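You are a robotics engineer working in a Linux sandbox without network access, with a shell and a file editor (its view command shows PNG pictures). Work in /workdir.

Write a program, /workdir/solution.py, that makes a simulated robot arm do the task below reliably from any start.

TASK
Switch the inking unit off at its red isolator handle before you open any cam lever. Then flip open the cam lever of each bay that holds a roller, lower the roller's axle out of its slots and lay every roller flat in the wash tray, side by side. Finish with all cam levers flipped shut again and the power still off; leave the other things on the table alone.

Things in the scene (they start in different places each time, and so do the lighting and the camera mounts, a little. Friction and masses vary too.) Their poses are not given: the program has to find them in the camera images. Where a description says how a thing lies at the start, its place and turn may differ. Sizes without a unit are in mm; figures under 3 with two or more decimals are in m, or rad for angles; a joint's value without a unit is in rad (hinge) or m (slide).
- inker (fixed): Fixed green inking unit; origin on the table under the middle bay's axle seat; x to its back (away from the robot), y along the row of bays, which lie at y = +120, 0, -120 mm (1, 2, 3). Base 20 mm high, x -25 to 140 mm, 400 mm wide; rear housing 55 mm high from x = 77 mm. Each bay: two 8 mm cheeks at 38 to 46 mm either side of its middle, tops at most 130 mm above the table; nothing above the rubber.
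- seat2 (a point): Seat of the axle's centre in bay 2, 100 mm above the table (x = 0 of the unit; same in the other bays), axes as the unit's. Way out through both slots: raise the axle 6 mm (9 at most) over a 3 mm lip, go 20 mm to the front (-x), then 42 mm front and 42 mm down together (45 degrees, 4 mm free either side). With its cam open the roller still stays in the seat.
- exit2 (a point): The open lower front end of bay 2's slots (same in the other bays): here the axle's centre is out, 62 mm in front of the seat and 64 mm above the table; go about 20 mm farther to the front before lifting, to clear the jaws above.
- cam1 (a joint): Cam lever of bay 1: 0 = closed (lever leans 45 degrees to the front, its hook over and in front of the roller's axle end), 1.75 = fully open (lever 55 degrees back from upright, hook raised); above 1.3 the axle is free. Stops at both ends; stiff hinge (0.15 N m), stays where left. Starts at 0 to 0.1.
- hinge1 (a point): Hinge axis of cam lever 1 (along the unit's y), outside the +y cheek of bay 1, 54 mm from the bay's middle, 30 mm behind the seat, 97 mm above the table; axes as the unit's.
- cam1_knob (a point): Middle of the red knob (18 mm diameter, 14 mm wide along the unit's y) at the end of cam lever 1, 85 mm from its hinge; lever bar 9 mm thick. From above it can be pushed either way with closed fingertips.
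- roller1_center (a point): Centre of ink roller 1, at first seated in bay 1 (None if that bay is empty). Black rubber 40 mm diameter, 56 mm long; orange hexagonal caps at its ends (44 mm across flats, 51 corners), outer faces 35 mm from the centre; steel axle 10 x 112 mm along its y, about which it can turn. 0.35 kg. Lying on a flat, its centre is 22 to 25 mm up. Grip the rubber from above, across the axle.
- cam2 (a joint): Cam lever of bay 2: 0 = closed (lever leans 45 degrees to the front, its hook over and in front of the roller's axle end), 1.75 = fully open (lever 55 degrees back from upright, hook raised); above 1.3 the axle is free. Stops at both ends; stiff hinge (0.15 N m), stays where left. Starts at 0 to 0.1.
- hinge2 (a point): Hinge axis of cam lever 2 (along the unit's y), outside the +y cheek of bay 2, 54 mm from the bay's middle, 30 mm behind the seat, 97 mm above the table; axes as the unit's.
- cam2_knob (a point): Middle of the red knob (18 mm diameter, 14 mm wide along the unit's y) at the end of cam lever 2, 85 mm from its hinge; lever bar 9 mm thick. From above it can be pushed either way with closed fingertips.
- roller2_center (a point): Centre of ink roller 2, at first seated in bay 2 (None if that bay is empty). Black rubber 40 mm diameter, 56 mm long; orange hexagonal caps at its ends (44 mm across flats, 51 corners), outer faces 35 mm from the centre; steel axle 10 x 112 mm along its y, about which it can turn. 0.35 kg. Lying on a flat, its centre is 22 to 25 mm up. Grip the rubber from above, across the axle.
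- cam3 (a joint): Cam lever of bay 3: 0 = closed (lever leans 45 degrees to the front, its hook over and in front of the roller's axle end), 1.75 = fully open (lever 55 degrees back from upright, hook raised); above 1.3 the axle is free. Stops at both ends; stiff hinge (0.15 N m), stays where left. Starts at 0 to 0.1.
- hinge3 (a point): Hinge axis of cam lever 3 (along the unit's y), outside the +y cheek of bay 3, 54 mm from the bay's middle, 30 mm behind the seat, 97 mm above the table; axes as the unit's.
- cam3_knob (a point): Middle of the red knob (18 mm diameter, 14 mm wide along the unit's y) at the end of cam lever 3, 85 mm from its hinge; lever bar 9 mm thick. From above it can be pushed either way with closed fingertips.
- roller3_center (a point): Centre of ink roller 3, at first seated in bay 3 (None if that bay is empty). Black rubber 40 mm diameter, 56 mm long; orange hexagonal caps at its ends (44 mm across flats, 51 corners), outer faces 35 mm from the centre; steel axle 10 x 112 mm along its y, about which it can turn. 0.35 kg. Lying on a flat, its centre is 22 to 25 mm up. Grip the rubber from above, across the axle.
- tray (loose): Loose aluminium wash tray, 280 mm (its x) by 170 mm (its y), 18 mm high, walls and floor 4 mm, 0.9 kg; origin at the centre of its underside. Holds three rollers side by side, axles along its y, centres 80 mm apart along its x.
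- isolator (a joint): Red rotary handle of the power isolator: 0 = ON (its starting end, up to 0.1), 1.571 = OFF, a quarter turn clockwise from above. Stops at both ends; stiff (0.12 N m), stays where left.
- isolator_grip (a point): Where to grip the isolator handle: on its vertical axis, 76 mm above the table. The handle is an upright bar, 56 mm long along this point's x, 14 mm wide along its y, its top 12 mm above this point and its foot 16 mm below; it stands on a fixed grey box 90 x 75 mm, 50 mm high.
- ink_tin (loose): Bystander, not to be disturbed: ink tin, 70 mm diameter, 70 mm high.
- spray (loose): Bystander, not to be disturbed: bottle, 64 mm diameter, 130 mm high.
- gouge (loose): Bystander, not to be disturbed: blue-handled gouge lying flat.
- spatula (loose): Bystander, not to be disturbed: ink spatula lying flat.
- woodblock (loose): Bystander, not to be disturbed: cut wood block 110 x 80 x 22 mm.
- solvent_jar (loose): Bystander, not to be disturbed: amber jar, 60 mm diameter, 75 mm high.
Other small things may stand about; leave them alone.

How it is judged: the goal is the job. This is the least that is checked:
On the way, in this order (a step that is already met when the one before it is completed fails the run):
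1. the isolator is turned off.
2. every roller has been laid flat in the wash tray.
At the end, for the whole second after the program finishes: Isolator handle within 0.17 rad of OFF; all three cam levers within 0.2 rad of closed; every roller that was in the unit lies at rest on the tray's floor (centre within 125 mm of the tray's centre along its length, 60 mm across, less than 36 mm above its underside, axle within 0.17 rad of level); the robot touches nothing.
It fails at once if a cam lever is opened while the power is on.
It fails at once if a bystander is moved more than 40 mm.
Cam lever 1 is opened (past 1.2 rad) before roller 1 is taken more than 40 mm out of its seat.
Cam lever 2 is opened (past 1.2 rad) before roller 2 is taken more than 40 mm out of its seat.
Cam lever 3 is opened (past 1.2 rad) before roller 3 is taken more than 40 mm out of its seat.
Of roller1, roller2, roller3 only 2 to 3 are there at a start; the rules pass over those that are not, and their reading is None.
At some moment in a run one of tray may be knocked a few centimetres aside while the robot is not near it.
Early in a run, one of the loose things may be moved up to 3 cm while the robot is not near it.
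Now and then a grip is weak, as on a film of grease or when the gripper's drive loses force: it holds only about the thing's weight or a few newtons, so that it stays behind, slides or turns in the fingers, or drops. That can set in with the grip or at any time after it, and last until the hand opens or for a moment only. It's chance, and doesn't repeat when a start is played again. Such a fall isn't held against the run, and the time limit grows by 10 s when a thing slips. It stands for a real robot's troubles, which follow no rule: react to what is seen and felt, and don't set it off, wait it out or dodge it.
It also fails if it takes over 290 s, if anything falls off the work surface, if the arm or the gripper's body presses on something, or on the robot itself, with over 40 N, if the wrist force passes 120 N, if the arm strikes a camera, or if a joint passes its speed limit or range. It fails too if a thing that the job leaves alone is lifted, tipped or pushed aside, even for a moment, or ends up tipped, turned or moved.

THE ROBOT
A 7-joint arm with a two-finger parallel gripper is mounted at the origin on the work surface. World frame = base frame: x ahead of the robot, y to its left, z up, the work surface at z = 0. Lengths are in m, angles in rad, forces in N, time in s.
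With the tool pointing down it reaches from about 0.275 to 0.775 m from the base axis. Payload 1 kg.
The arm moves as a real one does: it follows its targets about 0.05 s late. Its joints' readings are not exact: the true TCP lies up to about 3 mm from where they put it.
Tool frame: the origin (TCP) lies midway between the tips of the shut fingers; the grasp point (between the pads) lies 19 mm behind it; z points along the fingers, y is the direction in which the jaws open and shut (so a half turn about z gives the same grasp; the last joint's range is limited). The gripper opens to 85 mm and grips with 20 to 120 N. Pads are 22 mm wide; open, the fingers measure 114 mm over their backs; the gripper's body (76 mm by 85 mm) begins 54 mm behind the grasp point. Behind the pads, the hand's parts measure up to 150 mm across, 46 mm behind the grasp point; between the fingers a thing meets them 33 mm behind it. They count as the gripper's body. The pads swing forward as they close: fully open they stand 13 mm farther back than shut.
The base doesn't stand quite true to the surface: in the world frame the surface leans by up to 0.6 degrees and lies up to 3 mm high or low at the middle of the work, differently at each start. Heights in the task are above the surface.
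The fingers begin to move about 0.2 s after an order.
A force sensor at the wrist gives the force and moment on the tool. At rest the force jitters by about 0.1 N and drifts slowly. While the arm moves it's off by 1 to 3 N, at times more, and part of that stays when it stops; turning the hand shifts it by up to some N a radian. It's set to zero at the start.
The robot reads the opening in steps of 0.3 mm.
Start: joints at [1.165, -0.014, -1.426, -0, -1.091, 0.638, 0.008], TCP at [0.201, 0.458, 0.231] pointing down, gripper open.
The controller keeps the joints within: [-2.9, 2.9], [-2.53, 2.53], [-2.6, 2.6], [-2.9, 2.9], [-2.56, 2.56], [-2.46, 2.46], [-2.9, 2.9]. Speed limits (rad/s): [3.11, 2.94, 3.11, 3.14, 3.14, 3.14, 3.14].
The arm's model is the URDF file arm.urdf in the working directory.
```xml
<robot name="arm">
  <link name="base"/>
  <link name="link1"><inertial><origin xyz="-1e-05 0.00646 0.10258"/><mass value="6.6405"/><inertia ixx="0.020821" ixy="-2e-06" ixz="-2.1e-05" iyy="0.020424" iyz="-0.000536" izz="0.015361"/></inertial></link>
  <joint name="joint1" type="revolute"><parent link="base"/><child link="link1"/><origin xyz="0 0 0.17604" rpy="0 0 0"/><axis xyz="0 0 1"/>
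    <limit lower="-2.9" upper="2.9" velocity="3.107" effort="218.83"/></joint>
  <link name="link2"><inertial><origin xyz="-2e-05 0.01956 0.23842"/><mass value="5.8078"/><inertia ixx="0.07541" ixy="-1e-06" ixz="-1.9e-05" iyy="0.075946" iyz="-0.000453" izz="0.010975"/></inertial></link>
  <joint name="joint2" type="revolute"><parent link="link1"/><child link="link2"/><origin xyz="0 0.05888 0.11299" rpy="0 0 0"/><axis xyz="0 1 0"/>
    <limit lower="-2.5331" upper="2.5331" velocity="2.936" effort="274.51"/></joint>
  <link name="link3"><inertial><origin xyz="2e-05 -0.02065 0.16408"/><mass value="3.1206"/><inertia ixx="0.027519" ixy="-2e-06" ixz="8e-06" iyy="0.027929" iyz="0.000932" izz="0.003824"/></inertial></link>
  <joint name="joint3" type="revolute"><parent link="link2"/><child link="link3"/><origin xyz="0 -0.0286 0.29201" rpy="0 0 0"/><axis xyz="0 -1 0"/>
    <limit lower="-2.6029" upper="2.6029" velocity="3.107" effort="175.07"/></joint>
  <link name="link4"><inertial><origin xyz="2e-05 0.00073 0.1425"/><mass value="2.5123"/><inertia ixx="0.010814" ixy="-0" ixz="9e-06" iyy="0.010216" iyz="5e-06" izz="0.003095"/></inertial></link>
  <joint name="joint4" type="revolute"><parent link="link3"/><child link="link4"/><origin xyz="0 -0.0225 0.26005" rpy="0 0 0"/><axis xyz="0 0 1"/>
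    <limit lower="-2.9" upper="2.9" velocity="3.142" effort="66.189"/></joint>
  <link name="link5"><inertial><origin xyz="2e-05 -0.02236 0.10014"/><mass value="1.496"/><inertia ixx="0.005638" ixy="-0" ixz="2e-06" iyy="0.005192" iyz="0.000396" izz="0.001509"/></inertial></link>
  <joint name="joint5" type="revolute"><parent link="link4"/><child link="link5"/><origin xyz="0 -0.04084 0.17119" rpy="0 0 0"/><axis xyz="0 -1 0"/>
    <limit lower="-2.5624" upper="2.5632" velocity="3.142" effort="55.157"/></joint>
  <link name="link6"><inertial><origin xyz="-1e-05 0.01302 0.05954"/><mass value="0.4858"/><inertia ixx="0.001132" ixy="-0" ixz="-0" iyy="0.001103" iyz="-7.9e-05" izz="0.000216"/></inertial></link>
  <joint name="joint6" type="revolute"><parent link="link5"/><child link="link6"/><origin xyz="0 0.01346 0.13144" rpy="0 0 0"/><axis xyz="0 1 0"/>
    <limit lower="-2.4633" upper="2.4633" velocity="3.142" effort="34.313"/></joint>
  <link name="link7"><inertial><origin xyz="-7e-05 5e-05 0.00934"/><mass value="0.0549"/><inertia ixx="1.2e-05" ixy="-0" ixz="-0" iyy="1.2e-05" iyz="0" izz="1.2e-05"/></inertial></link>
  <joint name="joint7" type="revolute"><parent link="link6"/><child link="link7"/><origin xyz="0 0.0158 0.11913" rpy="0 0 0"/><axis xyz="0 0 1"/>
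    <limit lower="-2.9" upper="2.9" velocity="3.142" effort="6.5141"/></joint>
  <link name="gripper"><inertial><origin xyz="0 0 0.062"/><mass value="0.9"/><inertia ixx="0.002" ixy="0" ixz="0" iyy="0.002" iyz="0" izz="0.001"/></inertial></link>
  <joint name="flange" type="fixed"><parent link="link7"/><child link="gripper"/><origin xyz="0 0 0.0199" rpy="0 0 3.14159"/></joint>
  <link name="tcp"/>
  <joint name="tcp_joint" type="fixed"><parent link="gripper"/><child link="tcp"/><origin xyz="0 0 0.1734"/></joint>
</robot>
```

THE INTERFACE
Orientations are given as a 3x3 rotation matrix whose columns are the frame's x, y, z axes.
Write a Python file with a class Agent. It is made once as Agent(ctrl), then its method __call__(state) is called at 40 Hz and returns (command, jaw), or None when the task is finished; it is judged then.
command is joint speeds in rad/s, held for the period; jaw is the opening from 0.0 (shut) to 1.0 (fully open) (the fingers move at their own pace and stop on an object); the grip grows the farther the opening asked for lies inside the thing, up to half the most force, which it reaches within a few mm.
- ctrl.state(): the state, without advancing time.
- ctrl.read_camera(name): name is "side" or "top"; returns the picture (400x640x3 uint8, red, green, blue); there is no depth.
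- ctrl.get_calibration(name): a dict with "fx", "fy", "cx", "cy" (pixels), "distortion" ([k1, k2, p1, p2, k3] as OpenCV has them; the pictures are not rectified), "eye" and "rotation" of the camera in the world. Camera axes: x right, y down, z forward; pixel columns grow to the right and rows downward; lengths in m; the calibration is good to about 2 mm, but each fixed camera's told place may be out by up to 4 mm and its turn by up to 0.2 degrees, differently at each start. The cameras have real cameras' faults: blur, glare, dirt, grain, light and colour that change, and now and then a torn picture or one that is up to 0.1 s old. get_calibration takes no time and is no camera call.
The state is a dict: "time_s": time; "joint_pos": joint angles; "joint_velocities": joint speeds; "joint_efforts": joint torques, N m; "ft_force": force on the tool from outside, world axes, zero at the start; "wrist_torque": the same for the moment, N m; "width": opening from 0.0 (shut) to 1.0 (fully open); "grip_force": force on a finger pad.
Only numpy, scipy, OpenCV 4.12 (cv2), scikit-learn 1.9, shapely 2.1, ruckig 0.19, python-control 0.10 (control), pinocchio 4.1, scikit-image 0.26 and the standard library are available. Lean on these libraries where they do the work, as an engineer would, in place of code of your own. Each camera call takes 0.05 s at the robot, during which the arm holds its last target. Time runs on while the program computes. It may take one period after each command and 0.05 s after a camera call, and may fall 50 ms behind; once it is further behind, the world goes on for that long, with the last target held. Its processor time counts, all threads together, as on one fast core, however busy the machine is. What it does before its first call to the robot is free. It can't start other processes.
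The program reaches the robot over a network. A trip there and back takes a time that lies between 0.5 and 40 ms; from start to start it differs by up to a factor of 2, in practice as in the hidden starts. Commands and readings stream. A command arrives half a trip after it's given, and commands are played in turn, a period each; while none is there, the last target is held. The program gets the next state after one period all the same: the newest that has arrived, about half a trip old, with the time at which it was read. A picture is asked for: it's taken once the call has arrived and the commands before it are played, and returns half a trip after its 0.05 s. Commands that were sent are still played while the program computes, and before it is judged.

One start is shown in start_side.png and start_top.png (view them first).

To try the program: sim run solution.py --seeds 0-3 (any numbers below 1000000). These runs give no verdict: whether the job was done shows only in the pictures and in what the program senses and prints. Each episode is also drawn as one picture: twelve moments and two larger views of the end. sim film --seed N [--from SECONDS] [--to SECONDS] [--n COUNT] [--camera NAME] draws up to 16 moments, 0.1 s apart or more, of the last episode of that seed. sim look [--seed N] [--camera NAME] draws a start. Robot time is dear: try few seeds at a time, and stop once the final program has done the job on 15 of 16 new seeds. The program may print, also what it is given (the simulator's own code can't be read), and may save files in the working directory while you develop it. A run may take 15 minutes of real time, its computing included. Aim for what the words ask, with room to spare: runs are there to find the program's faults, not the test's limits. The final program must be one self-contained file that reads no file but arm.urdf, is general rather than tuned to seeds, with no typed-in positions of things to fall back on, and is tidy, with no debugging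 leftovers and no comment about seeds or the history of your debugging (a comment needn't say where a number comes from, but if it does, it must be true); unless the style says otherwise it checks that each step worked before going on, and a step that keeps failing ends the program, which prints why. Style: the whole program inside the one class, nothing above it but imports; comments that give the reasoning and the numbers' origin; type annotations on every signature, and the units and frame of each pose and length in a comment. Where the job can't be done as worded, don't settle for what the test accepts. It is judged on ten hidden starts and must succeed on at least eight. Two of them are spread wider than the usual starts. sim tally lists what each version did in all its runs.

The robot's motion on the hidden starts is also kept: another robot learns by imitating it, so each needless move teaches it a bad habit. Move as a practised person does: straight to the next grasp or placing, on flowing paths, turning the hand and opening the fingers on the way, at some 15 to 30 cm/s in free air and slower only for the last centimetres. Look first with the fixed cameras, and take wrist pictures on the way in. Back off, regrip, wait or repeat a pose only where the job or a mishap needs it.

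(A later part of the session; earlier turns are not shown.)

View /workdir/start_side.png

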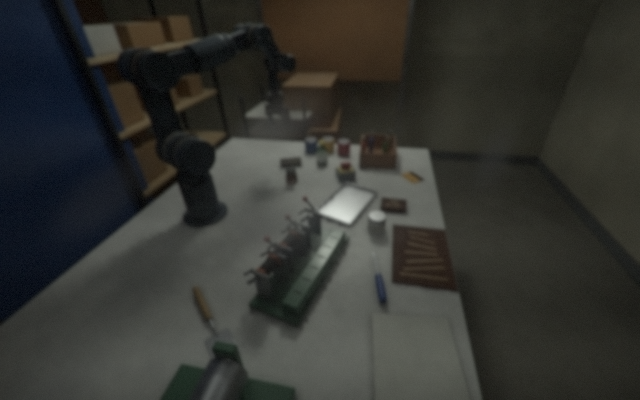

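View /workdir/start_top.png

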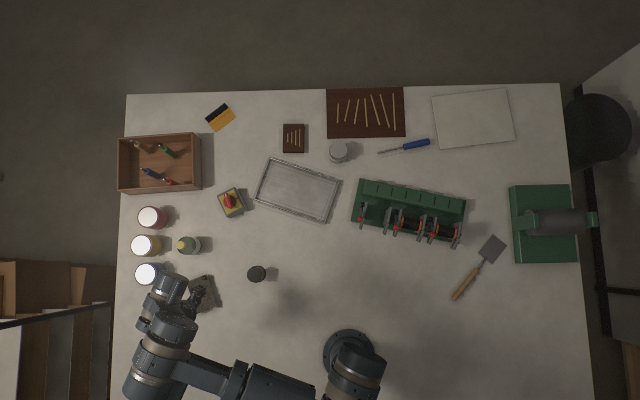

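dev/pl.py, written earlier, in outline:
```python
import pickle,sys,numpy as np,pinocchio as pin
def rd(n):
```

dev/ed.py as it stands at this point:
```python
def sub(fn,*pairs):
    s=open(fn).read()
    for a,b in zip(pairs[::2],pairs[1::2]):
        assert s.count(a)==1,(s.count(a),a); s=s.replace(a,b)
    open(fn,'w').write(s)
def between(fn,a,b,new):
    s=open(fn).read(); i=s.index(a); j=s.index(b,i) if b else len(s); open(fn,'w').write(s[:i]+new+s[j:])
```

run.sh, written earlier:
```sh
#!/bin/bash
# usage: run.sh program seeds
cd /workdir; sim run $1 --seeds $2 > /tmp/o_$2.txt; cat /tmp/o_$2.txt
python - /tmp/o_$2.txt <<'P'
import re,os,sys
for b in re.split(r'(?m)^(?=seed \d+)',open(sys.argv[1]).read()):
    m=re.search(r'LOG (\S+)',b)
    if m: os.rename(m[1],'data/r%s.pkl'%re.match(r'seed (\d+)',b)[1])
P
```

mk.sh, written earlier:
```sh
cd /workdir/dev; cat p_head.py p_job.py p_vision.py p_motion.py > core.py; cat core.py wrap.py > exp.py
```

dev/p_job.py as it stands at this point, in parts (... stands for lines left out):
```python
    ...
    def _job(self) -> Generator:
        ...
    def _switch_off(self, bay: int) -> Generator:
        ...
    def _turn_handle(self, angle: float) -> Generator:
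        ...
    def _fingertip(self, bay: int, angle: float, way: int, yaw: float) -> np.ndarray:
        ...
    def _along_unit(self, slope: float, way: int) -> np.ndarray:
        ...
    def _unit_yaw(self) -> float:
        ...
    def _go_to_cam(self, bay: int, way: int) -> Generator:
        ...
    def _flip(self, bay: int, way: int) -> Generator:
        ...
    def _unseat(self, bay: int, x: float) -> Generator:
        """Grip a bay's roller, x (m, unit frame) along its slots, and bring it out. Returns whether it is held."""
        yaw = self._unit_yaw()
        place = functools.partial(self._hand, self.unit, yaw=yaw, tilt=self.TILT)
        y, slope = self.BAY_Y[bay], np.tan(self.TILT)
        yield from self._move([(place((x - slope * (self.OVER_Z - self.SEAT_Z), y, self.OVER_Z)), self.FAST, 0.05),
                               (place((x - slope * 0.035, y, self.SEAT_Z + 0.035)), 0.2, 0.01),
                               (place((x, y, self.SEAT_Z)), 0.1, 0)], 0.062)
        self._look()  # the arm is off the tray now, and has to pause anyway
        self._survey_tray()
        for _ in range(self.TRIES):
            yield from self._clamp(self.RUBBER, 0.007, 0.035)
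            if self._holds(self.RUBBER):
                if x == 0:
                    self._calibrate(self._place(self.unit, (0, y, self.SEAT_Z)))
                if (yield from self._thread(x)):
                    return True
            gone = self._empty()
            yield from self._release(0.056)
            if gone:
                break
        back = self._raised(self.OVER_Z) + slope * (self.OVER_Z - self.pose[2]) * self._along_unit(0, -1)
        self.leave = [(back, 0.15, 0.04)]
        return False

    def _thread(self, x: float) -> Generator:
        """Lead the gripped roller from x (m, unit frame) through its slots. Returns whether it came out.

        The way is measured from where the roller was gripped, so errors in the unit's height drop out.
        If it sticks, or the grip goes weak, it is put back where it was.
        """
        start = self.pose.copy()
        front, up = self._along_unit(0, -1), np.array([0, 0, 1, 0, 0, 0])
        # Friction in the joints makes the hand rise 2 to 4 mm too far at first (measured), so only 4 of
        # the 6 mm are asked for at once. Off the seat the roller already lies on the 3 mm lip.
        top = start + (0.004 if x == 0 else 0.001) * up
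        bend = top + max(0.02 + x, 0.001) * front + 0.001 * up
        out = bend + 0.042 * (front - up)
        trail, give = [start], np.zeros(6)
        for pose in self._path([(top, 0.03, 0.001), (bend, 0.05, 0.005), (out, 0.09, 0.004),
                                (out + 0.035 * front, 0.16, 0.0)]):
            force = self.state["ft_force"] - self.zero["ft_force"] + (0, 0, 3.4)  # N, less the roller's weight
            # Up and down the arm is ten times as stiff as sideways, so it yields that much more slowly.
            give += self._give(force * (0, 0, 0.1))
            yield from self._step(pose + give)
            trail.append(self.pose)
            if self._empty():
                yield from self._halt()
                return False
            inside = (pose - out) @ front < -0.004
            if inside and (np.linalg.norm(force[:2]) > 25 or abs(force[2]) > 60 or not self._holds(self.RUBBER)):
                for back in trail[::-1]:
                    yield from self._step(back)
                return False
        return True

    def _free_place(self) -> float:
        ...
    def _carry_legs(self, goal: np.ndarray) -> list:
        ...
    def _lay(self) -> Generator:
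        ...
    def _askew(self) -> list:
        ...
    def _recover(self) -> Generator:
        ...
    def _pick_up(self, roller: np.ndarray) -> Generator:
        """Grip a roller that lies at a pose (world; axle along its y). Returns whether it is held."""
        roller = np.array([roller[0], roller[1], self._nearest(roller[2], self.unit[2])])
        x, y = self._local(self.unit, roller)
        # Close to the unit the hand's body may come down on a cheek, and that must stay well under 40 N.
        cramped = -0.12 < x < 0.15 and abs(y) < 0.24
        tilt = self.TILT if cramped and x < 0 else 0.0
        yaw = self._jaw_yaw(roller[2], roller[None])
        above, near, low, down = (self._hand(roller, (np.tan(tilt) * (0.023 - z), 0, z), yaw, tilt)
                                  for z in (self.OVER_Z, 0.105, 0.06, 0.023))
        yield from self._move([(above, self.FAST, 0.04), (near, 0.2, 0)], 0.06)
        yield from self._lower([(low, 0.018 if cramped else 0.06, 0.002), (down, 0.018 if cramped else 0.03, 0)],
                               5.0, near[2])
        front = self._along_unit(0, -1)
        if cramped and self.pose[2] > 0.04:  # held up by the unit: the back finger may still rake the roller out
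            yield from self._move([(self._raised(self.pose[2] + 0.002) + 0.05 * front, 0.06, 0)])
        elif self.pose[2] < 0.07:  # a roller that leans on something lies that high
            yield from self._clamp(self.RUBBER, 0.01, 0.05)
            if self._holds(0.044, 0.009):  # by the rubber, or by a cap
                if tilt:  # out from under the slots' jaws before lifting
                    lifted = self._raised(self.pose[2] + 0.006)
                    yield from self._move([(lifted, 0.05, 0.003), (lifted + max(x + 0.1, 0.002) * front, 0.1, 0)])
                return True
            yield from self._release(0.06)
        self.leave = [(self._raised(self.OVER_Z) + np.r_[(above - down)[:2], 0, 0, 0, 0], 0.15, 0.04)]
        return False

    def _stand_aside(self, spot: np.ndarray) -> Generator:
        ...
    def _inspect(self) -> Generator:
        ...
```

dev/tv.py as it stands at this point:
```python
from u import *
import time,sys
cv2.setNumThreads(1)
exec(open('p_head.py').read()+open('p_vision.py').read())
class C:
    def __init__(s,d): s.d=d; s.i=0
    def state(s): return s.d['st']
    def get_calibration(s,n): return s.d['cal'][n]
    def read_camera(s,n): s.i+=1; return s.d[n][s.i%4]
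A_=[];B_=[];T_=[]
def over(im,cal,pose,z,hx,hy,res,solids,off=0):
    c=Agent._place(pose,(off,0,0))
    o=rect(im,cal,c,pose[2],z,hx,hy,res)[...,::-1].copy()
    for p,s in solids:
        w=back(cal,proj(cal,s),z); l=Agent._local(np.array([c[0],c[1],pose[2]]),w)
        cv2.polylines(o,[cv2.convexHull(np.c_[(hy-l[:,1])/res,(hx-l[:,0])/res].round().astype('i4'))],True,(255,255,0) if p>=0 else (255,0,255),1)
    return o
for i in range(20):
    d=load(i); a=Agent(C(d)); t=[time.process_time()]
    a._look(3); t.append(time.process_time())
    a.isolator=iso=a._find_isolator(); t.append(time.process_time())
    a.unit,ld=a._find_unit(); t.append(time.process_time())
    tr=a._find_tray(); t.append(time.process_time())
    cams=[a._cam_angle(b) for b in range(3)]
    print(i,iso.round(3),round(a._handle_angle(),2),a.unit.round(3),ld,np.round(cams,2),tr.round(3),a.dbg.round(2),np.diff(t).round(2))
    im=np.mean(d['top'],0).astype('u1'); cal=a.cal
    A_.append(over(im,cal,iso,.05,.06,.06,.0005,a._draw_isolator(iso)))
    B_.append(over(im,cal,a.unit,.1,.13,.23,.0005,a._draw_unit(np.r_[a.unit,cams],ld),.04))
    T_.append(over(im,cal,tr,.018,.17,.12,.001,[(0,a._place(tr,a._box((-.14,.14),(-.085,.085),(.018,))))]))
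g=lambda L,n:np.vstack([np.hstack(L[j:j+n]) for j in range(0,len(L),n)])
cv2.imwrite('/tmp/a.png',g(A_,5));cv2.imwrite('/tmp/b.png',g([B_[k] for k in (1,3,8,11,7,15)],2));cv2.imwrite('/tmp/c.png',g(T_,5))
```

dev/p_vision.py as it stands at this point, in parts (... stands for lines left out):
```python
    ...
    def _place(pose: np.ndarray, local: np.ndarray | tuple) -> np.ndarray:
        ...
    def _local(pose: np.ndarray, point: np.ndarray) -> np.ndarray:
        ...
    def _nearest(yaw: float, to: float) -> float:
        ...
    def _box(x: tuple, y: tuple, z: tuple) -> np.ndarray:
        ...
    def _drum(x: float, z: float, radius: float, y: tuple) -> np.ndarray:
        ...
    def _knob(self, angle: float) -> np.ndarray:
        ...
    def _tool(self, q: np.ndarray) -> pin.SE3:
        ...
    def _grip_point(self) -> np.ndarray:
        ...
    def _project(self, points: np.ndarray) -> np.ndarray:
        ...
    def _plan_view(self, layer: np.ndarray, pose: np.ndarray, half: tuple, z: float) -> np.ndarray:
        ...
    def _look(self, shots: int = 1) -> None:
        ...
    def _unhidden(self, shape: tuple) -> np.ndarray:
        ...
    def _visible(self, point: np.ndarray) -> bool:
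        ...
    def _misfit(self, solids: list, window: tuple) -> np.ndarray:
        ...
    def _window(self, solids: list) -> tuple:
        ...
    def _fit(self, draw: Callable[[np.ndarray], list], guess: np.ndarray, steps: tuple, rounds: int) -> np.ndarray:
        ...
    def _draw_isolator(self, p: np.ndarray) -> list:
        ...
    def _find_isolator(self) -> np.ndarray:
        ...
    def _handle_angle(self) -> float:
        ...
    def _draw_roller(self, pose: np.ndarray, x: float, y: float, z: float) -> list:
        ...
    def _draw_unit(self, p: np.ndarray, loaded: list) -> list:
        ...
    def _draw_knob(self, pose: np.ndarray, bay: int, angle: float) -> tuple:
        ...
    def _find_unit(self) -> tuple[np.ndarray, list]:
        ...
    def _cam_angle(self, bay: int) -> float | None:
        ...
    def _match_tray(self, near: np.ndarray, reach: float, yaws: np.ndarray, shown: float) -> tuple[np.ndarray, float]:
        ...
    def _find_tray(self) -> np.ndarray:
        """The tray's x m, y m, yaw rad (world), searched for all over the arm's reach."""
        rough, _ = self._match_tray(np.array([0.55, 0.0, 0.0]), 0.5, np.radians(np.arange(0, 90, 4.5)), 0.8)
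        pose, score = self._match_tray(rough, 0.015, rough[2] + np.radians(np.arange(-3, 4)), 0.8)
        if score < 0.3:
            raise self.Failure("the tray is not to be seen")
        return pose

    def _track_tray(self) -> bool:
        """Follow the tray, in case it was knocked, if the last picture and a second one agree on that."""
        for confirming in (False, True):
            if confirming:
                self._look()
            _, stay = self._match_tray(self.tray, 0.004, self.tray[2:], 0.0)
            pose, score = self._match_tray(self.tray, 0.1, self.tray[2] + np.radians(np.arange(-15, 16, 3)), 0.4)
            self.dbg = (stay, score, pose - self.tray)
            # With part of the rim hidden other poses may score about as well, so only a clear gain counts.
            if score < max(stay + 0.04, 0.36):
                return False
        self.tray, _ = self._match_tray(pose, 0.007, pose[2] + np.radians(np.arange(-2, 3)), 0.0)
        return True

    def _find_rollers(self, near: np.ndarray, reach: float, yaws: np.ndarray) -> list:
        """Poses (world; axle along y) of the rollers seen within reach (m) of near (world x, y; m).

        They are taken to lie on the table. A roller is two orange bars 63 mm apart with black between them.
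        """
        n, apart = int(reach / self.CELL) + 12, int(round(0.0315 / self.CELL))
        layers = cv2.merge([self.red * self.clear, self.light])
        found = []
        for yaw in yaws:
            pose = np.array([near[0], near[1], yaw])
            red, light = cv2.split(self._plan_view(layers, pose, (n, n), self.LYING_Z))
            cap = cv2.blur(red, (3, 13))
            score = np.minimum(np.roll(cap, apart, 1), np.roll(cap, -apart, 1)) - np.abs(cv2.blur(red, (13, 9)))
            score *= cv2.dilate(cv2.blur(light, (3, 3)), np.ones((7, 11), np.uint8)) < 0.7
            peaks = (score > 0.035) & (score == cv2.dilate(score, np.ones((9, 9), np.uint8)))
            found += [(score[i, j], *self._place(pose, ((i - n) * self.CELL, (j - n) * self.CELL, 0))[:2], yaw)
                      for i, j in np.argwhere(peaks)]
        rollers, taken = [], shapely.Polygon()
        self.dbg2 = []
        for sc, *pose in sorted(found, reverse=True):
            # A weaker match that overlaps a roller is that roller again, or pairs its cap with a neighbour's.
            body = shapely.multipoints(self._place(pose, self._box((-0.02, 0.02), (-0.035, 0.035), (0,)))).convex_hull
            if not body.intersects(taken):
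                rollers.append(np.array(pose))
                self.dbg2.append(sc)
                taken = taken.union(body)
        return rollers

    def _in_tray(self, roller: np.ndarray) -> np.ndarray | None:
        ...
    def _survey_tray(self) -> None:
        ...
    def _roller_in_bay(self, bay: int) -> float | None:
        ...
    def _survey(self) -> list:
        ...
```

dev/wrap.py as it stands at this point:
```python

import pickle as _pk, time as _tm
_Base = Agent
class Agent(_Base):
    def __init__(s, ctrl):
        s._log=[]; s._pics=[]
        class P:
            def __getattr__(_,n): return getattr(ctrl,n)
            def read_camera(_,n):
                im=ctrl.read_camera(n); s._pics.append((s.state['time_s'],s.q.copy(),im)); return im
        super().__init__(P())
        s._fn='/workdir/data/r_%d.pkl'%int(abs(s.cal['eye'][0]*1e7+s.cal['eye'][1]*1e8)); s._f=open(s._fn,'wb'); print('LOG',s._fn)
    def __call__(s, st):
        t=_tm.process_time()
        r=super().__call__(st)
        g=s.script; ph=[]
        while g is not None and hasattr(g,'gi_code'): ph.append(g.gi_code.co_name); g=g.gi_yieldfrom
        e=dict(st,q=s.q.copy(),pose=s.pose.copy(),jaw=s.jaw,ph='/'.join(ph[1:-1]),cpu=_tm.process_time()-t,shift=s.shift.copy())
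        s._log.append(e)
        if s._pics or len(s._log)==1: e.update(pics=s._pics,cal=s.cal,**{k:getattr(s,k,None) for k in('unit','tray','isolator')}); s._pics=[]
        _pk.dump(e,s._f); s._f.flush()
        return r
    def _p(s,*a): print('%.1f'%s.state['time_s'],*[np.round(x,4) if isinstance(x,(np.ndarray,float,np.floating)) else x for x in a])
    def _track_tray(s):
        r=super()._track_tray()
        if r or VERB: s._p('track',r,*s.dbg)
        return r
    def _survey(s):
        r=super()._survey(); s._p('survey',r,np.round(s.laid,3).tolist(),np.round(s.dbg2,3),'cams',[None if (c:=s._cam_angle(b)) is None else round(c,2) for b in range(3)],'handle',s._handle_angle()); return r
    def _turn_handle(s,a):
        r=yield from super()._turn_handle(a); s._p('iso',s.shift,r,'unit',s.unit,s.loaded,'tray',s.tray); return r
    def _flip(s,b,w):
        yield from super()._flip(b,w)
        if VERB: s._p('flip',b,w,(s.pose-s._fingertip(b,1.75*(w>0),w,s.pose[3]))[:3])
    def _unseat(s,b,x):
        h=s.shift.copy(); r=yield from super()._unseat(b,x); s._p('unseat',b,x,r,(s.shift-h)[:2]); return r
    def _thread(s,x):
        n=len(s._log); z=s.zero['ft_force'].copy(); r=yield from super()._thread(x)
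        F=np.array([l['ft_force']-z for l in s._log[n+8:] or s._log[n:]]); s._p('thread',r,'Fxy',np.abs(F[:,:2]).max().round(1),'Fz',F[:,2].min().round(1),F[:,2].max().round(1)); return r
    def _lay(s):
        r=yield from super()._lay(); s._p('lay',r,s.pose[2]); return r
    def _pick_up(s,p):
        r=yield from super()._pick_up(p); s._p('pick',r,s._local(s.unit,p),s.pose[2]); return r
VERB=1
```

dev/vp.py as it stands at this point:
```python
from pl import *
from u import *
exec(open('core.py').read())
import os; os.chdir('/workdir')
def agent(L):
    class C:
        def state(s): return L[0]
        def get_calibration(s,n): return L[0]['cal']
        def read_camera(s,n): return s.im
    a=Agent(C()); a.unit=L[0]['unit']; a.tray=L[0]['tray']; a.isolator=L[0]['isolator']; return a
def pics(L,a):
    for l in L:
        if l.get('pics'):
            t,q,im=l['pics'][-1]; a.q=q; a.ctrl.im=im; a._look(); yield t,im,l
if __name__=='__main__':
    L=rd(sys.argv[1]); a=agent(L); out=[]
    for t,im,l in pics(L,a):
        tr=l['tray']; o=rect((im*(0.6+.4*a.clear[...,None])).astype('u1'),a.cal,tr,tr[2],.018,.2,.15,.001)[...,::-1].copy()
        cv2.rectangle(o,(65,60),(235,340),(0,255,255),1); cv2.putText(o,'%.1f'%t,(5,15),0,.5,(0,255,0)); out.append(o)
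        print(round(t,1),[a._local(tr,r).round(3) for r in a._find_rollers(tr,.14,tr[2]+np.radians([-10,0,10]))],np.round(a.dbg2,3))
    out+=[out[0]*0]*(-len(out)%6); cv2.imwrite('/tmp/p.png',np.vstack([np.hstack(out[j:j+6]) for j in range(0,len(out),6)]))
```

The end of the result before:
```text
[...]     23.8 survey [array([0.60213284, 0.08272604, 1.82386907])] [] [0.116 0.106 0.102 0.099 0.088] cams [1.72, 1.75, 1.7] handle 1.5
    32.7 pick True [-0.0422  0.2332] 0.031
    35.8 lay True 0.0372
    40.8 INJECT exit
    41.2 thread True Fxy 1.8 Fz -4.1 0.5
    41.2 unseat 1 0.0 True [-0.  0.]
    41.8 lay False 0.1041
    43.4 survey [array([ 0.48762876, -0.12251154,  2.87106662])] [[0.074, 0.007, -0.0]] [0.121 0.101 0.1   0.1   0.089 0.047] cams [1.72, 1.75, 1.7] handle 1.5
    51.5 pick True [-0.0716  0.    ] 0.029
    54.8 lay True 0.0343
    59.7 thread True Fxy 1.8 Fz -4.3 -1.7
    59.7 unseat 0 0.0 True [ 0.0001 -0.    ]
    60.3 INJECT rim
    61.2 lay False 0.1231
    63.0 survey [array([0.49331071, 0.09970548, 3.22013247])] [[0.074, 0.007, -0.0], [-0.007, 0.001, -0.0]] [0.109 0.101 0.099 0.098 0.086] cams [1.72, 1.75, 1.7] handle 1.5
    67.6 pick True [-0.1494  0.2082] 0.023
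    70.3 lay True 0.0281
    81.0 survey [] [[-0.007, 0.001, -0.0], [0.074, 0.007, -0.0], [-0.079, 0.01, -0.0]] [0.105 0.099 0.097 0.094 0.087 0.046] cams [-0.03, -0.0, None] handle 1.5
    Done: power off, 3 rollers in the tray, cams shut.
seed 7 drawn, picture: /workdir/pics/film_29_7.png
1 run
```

```bash
cd /workdir/dev; cat > pk.py <<'E'
from pl import *
for n in sys.argv[2:]:
    L=rd(n); F=np.array([np.linalg.norm(l['ft_force']) for l in L]); out=[]
    for i in range(len(L)):
        if F[i]>float(sys.argv[1]) and F[i]==F[max(0,i-20):i+20].max(): out.append('%.1fs %.0fN %s'%(L[i]['time_s'],F[i],'/'.join(L[max(i-4,0)]['ph'].split('/')[-2:])))
    print(n,out,'cpu',np.sort([round(l['cpu'],2) for l in L])[-4:])
E
python pk.py 25 5 7; python pl.py 7 24 37
```

View /tmp/p.png

View /workdir/pics/film_29_7.png

```text
5 ['23.3s 34N _lay/_lower'] cpu [0.28 0.29 0.36 0.75]
7 ['31.7s 81N _pick_up/_clamp', '54.5s 34N _lay/_lower'] cpu [0.22 0.28 0.33 0.88]
```

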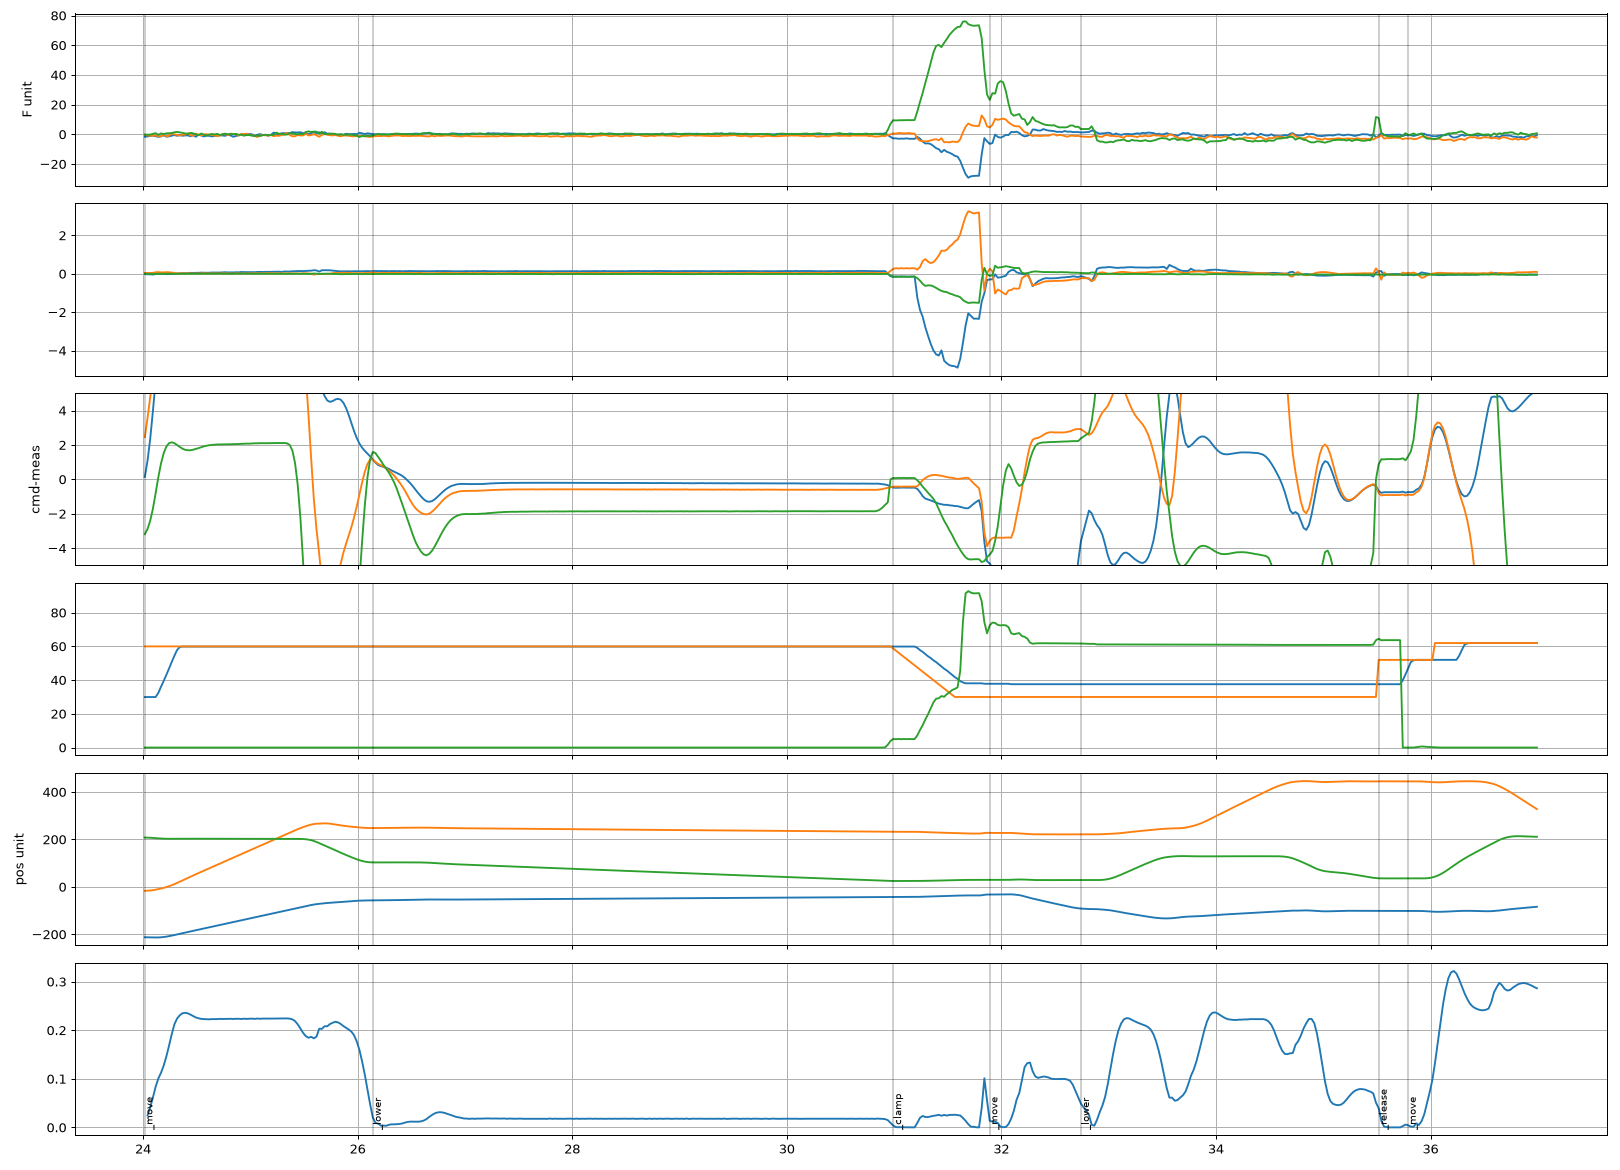

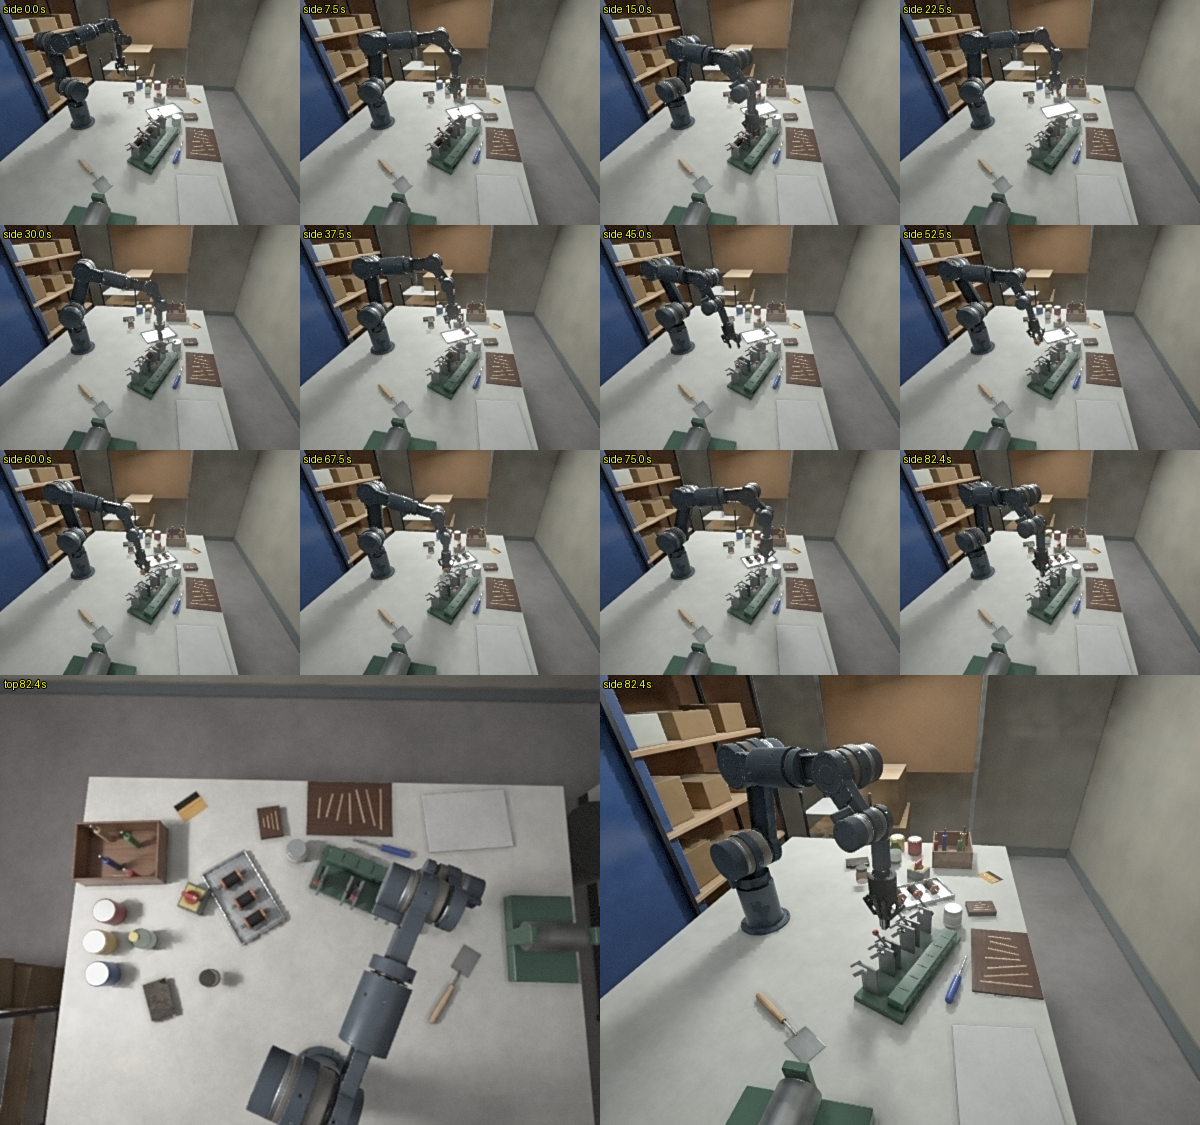

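```bash
cd /workdir/dev; python - <<'E'
from ed import *
sub('p_job.py','''        yield from self._lower([(low, 0.018 if cramped else 0.06, 0.002), (down, 0.018 if cramped else 0.03, 0)],
                               5.0, near[2])
''','''        legs = [(low, 0.018 if cramped else 0.06, 0.002), (down, 0.018 if cramped else 0.03, 0)]
        if (yield from self._lower(legs, 5.0, near[2])):
            yield from self._move([(self._raised(self.pose[2] + 0.004), 0.05, 0)])  # closing pads swing forward
''',"self.pose[2] > 0.04:","self.pose[2] > 0.042:","self._raised(self.pose[2] + 0.002) + 0.05 * front","self.pose + 0.05 * front","self.pose[2] + 0.006)","self.pose[2] + 0.008)","self.pose[2] < 0.07:","self.pose[2] < 0.075:")
sub('p_vision.py',"            self.dbg = (stay, score, pose - self.tray)\n","","        self.dbg2 = []\n","","                self.dbg2.append(sc)\n","","for sc, *pose","for _, *pose",
"    def _track_tray(self) -> bool:","    def _track_tray(self) -> None:","                return False\n        self.tray, _","                return\n        self.tray, _","0.0)\n        return True\n","0.0)\n","np.array([0.55, 0.0, 0.0]), 0.5,","np.array([0.5, 0.0, 0.0]), 0.52,")
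sub('wrap.py',"""        r=super()._track_tray()
        if r or VERB: s._p('track',r,*s.dbg)
        return r""","""        t=s.tray; super()._track_tray()
        if t is not s.tray: s._p('track',s.tray-t)""","np.round(s.dbg2,3),","")
E
sed -i 's/,np.round(a.dbg2,3)//' vp.py; sh mk.sh; (./run.sh dev/exp.py 10-12 > /tmp/A & ./run.sh dev/exp.py 0 >/tmp/B & ./run.sh dev/exp.py 16 >/tmp/C & ./run.sh dev/exp.py 19 > /tmp/D; wait); cat /tmp/[ABCD] | grep -v -E "LOG|printed|unseat . 0.0 True"; python pk.py 28 0 10 11 12 16 19
cat > df.py <<'E'
from pl import *
import cv2
out=[]
for n in sys.argv[1:]:
    L=rd(n); P=[l['pics'] for l in L if l.get('pics')]; a,b=[np.mean([p[2] for p in x[-3:]],(0,3)) for x in (P[0],P[-1])]
    d=np.log(b+5)-np.log(a+5); d-=np.median(d,1,keepdims=True); out.append(cv2.resize((128+d*250).clip(0,255)[90:340,110:530].astype('u1'),None,fx=1.5,fy=1.5))
out+=[out[0]*0]*(-len(out)%3); cv2.imwrite('/tmp/p.png',np.vstack([np.hstack(out[j:j+3]) for j in range(0,len(out),3)]))
E
python df.py 0 10 11 12 16 19 4 1 3
```

View /tmp/p.png

```text
seed 10: ran (57.24 s, 0.26 s of it while the program computed)
  peaks (forces smoothed over 0.04 s; joint_speed as a share of its limit): {'wrist_N': 19.65, 'joint_speed': 0.55}
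    5.6 iso [-0.0034 -0.0024  0.    ] True unit [ 0.5124 -0.2785  0.096 ] [0, 1, 2] tray [0.4366 0.1844 2.4522]
    10.1 flip 0 1 [ 0.0049  0.0005 -0.0054]
    12.8 flip 1 1 [ 0.0022  0.0002 -0.0009]
    15.4 flip 2 1 [ 0.0022  0.0002 -0.0009]
    19.4 thread True Fxy 5.3 Fz -6.2 -2.4
    23.7 lay True 0.032
    29.4 thread True Fxy 2.6 Fz -6.0 -3.0
    32.9 lay True 0.0308
    38.0 thread True Fxy 2.1 Fz -5.3 -2.9
    45.7 lay True 0.0375
    49.4 flip 0 -1 [-0.0066 -0.0006 -0.0063]
    52.3 flip 1 -1 [-0.0061 -0.0006 -0.0058]
    55.3 flip 2 -1 [-0.0056 -0.0005 -0.0053]
    55.8 survey [] [[0.07, 0.005, 0.0], [-0.071, -0.004, 0.0], [0.004, -0.007, 0.0]] cams [0.02, -0.0, None] handle 1.6
    Done: power off, 3 rollers in the tray, cams shut.
seed 11: ran (37.88 s, 0.24 s of it while the program computed)
  peaks (forces smoothed over 0.04 s; joint_speed as a share of its limit): {'wrist_N': 22.01, 'joint_speed': 0.41}
    5.7 iso [ 0.0035 -0.0004  0.    ] True unit [ 0.4867 -0.292  -0.0749] [0, 2] tray [0.4632 0.0722 0.4712]
    9.7 flip 0 1 [ 0.006  -0.0005 -0.0074]
    12.9 flip 2 1 [ 0.006  -0.0005 -0.0074]
    16.9 thread True Fxy 2.3 Fz -4.2 -2.5
    20.8 lay True 0.0264
    25.7 thread True Fxy 2.5 Fz -5.1 -2.6
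    28.6 lay True 0.0266
    32.4 flip 0 -1 [-0.0087  0.0007 -0.0085]
    35.8 flip 2 -1 [-0.0082  0.0006 -0.008 ]
    36.4 track [-0.0041  0.008   0.    ]
    36.4 survey [] [[-0.042, -0.001, 0.0], [0.036, 0.002, 0.0]] cams [-0.0, 0.02, None] handle 1.6
    Done: power off, 2 rollers in the tray, cams shut.
seed 12: ran (53.0 s, 0.17 s of it while the program computed)
  peaks (forces smoothed over 0.04 s; joint_speed as a share of its limit): {'wrist_N': 17.43, 'joint_speed': 0.47}
    5.3 iso [-0.0033 -0.0028  0.    ] True unit [ 0.5403 -0.1564  0.1819] [0, 1, 2] tray [0.6354 0.2714 2.7925]
    8.9 flip 0 1 [ 0.0037  0.0007 -0.0035]
    11.6 flip 1 1 [ 0.0022  0.0004 -0.0009]
    14.3 flip 2 1 [ 0.0022  0.0004 -0.0009]
    15.9 track [0.0197 0.0279 0.    ]
    18.2 thread True Fxy 2.2 Fz -4.7 -3.3
    22.7 lay True 0.0257
    28.3 thread True Fxy 1.6 Fz -4.4 -2.3
    32.4 lay True 0.027
    37.6 thread True Fxy 1.6 Fz -5.0 -3.1
    41.4 lay True 0.0288
    45.0 flip 0 -1 [-0.007  -0.0013 -0.0069]
    48.0 flip 1 -1 [-0.007  -0.0013 -0.0069]
    51.0 flip 2 -1 [-0.006  -0.0011 -0.0058]
    51.5 survey [] [[0.081, -0.006, 0.0], [0.003, -0.006, 0.0], [-0.072, -0.009, 0.0]] cams [-0.03, -0.03, None] handle 1.6
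    Done: power off, 3 rollers in the tray, cams shut.
seed 10 drawn, picture: /workdir/pics/film_36_10.png
seed 11 drawn, picture: /workdir/pics/film_36_11.png
seed 12 drawn, picture: /workdir/pics/film_36_12.png
3 run
seed 0: ran (40.96 s, 0.26 s of it while the program computed)
  peaks (forces smoothed over 0.04 s; joint_speed as a share of its limit): {'wrist_N': 28.69, 'joint_speed': 0.46}
    5.4 iso [-0.0059 -0.0067  0.    ] True unit [ 0.4916 -0.3081 -0.1889] [1, 2] tray [0.5013 0.2686 1.9199]
    10.3 flip 1 1 [ 0.0052 -0.001  -0.0061]
    13.2 flip 2 1 [ 0.0055 -0.0011 -0.0067]
    17.2 thread True Fxy 1.7 Fz -4.5 -2.4
    21.6 lay True 0.0324
    27.6 thread True Fxy 1.6 Fz -4.5 -1.7
    31.3 lay True 0.0314
    35.9 flip 1 -1 [-0.007   0.0013 -0.0069]
    38.9 flip 2 -1 [-0.007   0.0013 -0.0069]
    39.4 survey [] [[0.032, 0.005, 0.0], [-0.034, -0.013, 0.175]] cams [0.05, -0.0, None] handle 1.6
    Done: power off, 2 rollers in the tray, cams shut.
seed 0 drawn, picture: /workdir/pics/film_33_0.png
1 run
seed 16: ran (34.95 s, 0.29 s of it while the program computed)
  peaks (forces smoothed over 0.04 s; joint_speed as a share of its limit): {'wrist_N': 18.43, 'joint_speed': 0.49}
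    5.7 iso [-0.0004  0.003   0.    ] True unit [ 0.5657 -0.1087 -0.2523] [0, 1] tray [0.4254 0.2355 2.8013]
    8.9 flip 0 1 [ 0.0021 -0.0005 -0.0009]
    11.5 flip 1 1 [ 0.0021 -0.0005 -0.0009]
    13.1 track [-0.0098 -0.0188  0.    ]
    15.5 thread True Fxy 1.9 Fz -4.7 -2.7
    18.6 lay True 0.0273
    23.4 thread True Fxy 1.3 Fz -4.7 -2.4
    26.1 lay True 0.0275
    30.0 flip 0 -1 [-0.0064  0.0017 -0.0063]
    33.0 flip 1 -1 [-0.0064  0.0017 -0.0063]
    33.5 survey [] [[0.042, -0.005, 0.0], [-0.036, -0.002, 0.0]] cams [None, None, None] handle 1.6
    Done: power off, 2 rollers in the tray, cams shut.
seed 16 drawn, picture: /workdir/pics/film_31_16.png
1 run
seed 19: ran (37.39 s, 0.26 s of it while the program computed)
  peaks (forces smoothed over 0.04 s; joint_speed as a share of its limit): {'wrist_N': 26.22, 'joint_speed': 0.42}
    5.1 iso [-0.0027 -0.0048  0.    ] True unit [ 0.5325 -0.1781  0.0384] [0, 1] tray [0.621  0.2567 0.8029]
    9.0 flip 0 1 [ 0.0049  0.0002 -0.0054]
    11.8 flip 1 1 [ 0.0053  0.0002 -0.0061]
    13.5 track [0.044  0.0326 0.0175]
    15.9 thread True Fxy 1.7 Fz -3.8 -1.8
    19.8 lay True 0.0323
    25.1 thread True Fxy 2.3 Fz -4.7 -2.6
    28.6 lay True 0.0309
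    32.3 flip 0 -1 [-0.0082 -0.0003 -0.008 ]
    35.4 flip 1 -1 [-0.0082 -0.0003 -0.008 ]
    35.9 survey [] [[0.035, 0.002, 0.0], [-0.043, -0.001, 0.0]] cams [-0.0, None, None] handle 1.6
    Done: power off, 2 rollers in the tray, cams shut.
seed 19 drawn, picture: /workdir/pics/film_34_19.png
1 run
0 ['2.9s 32N _turn_handle/_clamp'] cpu [0.04 0.05 0.3  0.56]
10 [] cpu [0.06 0.12 0.26 0.66]
11 [] cpu [0.04 0.05 0.25 0.64]
12 [] cpu [0.06 0.09 0.24 0.54]
16 [] cpu [0.06 0.08 0.22 0.8 ]
19 [] cpu [0.06 0.08 0.21 0.69]
```

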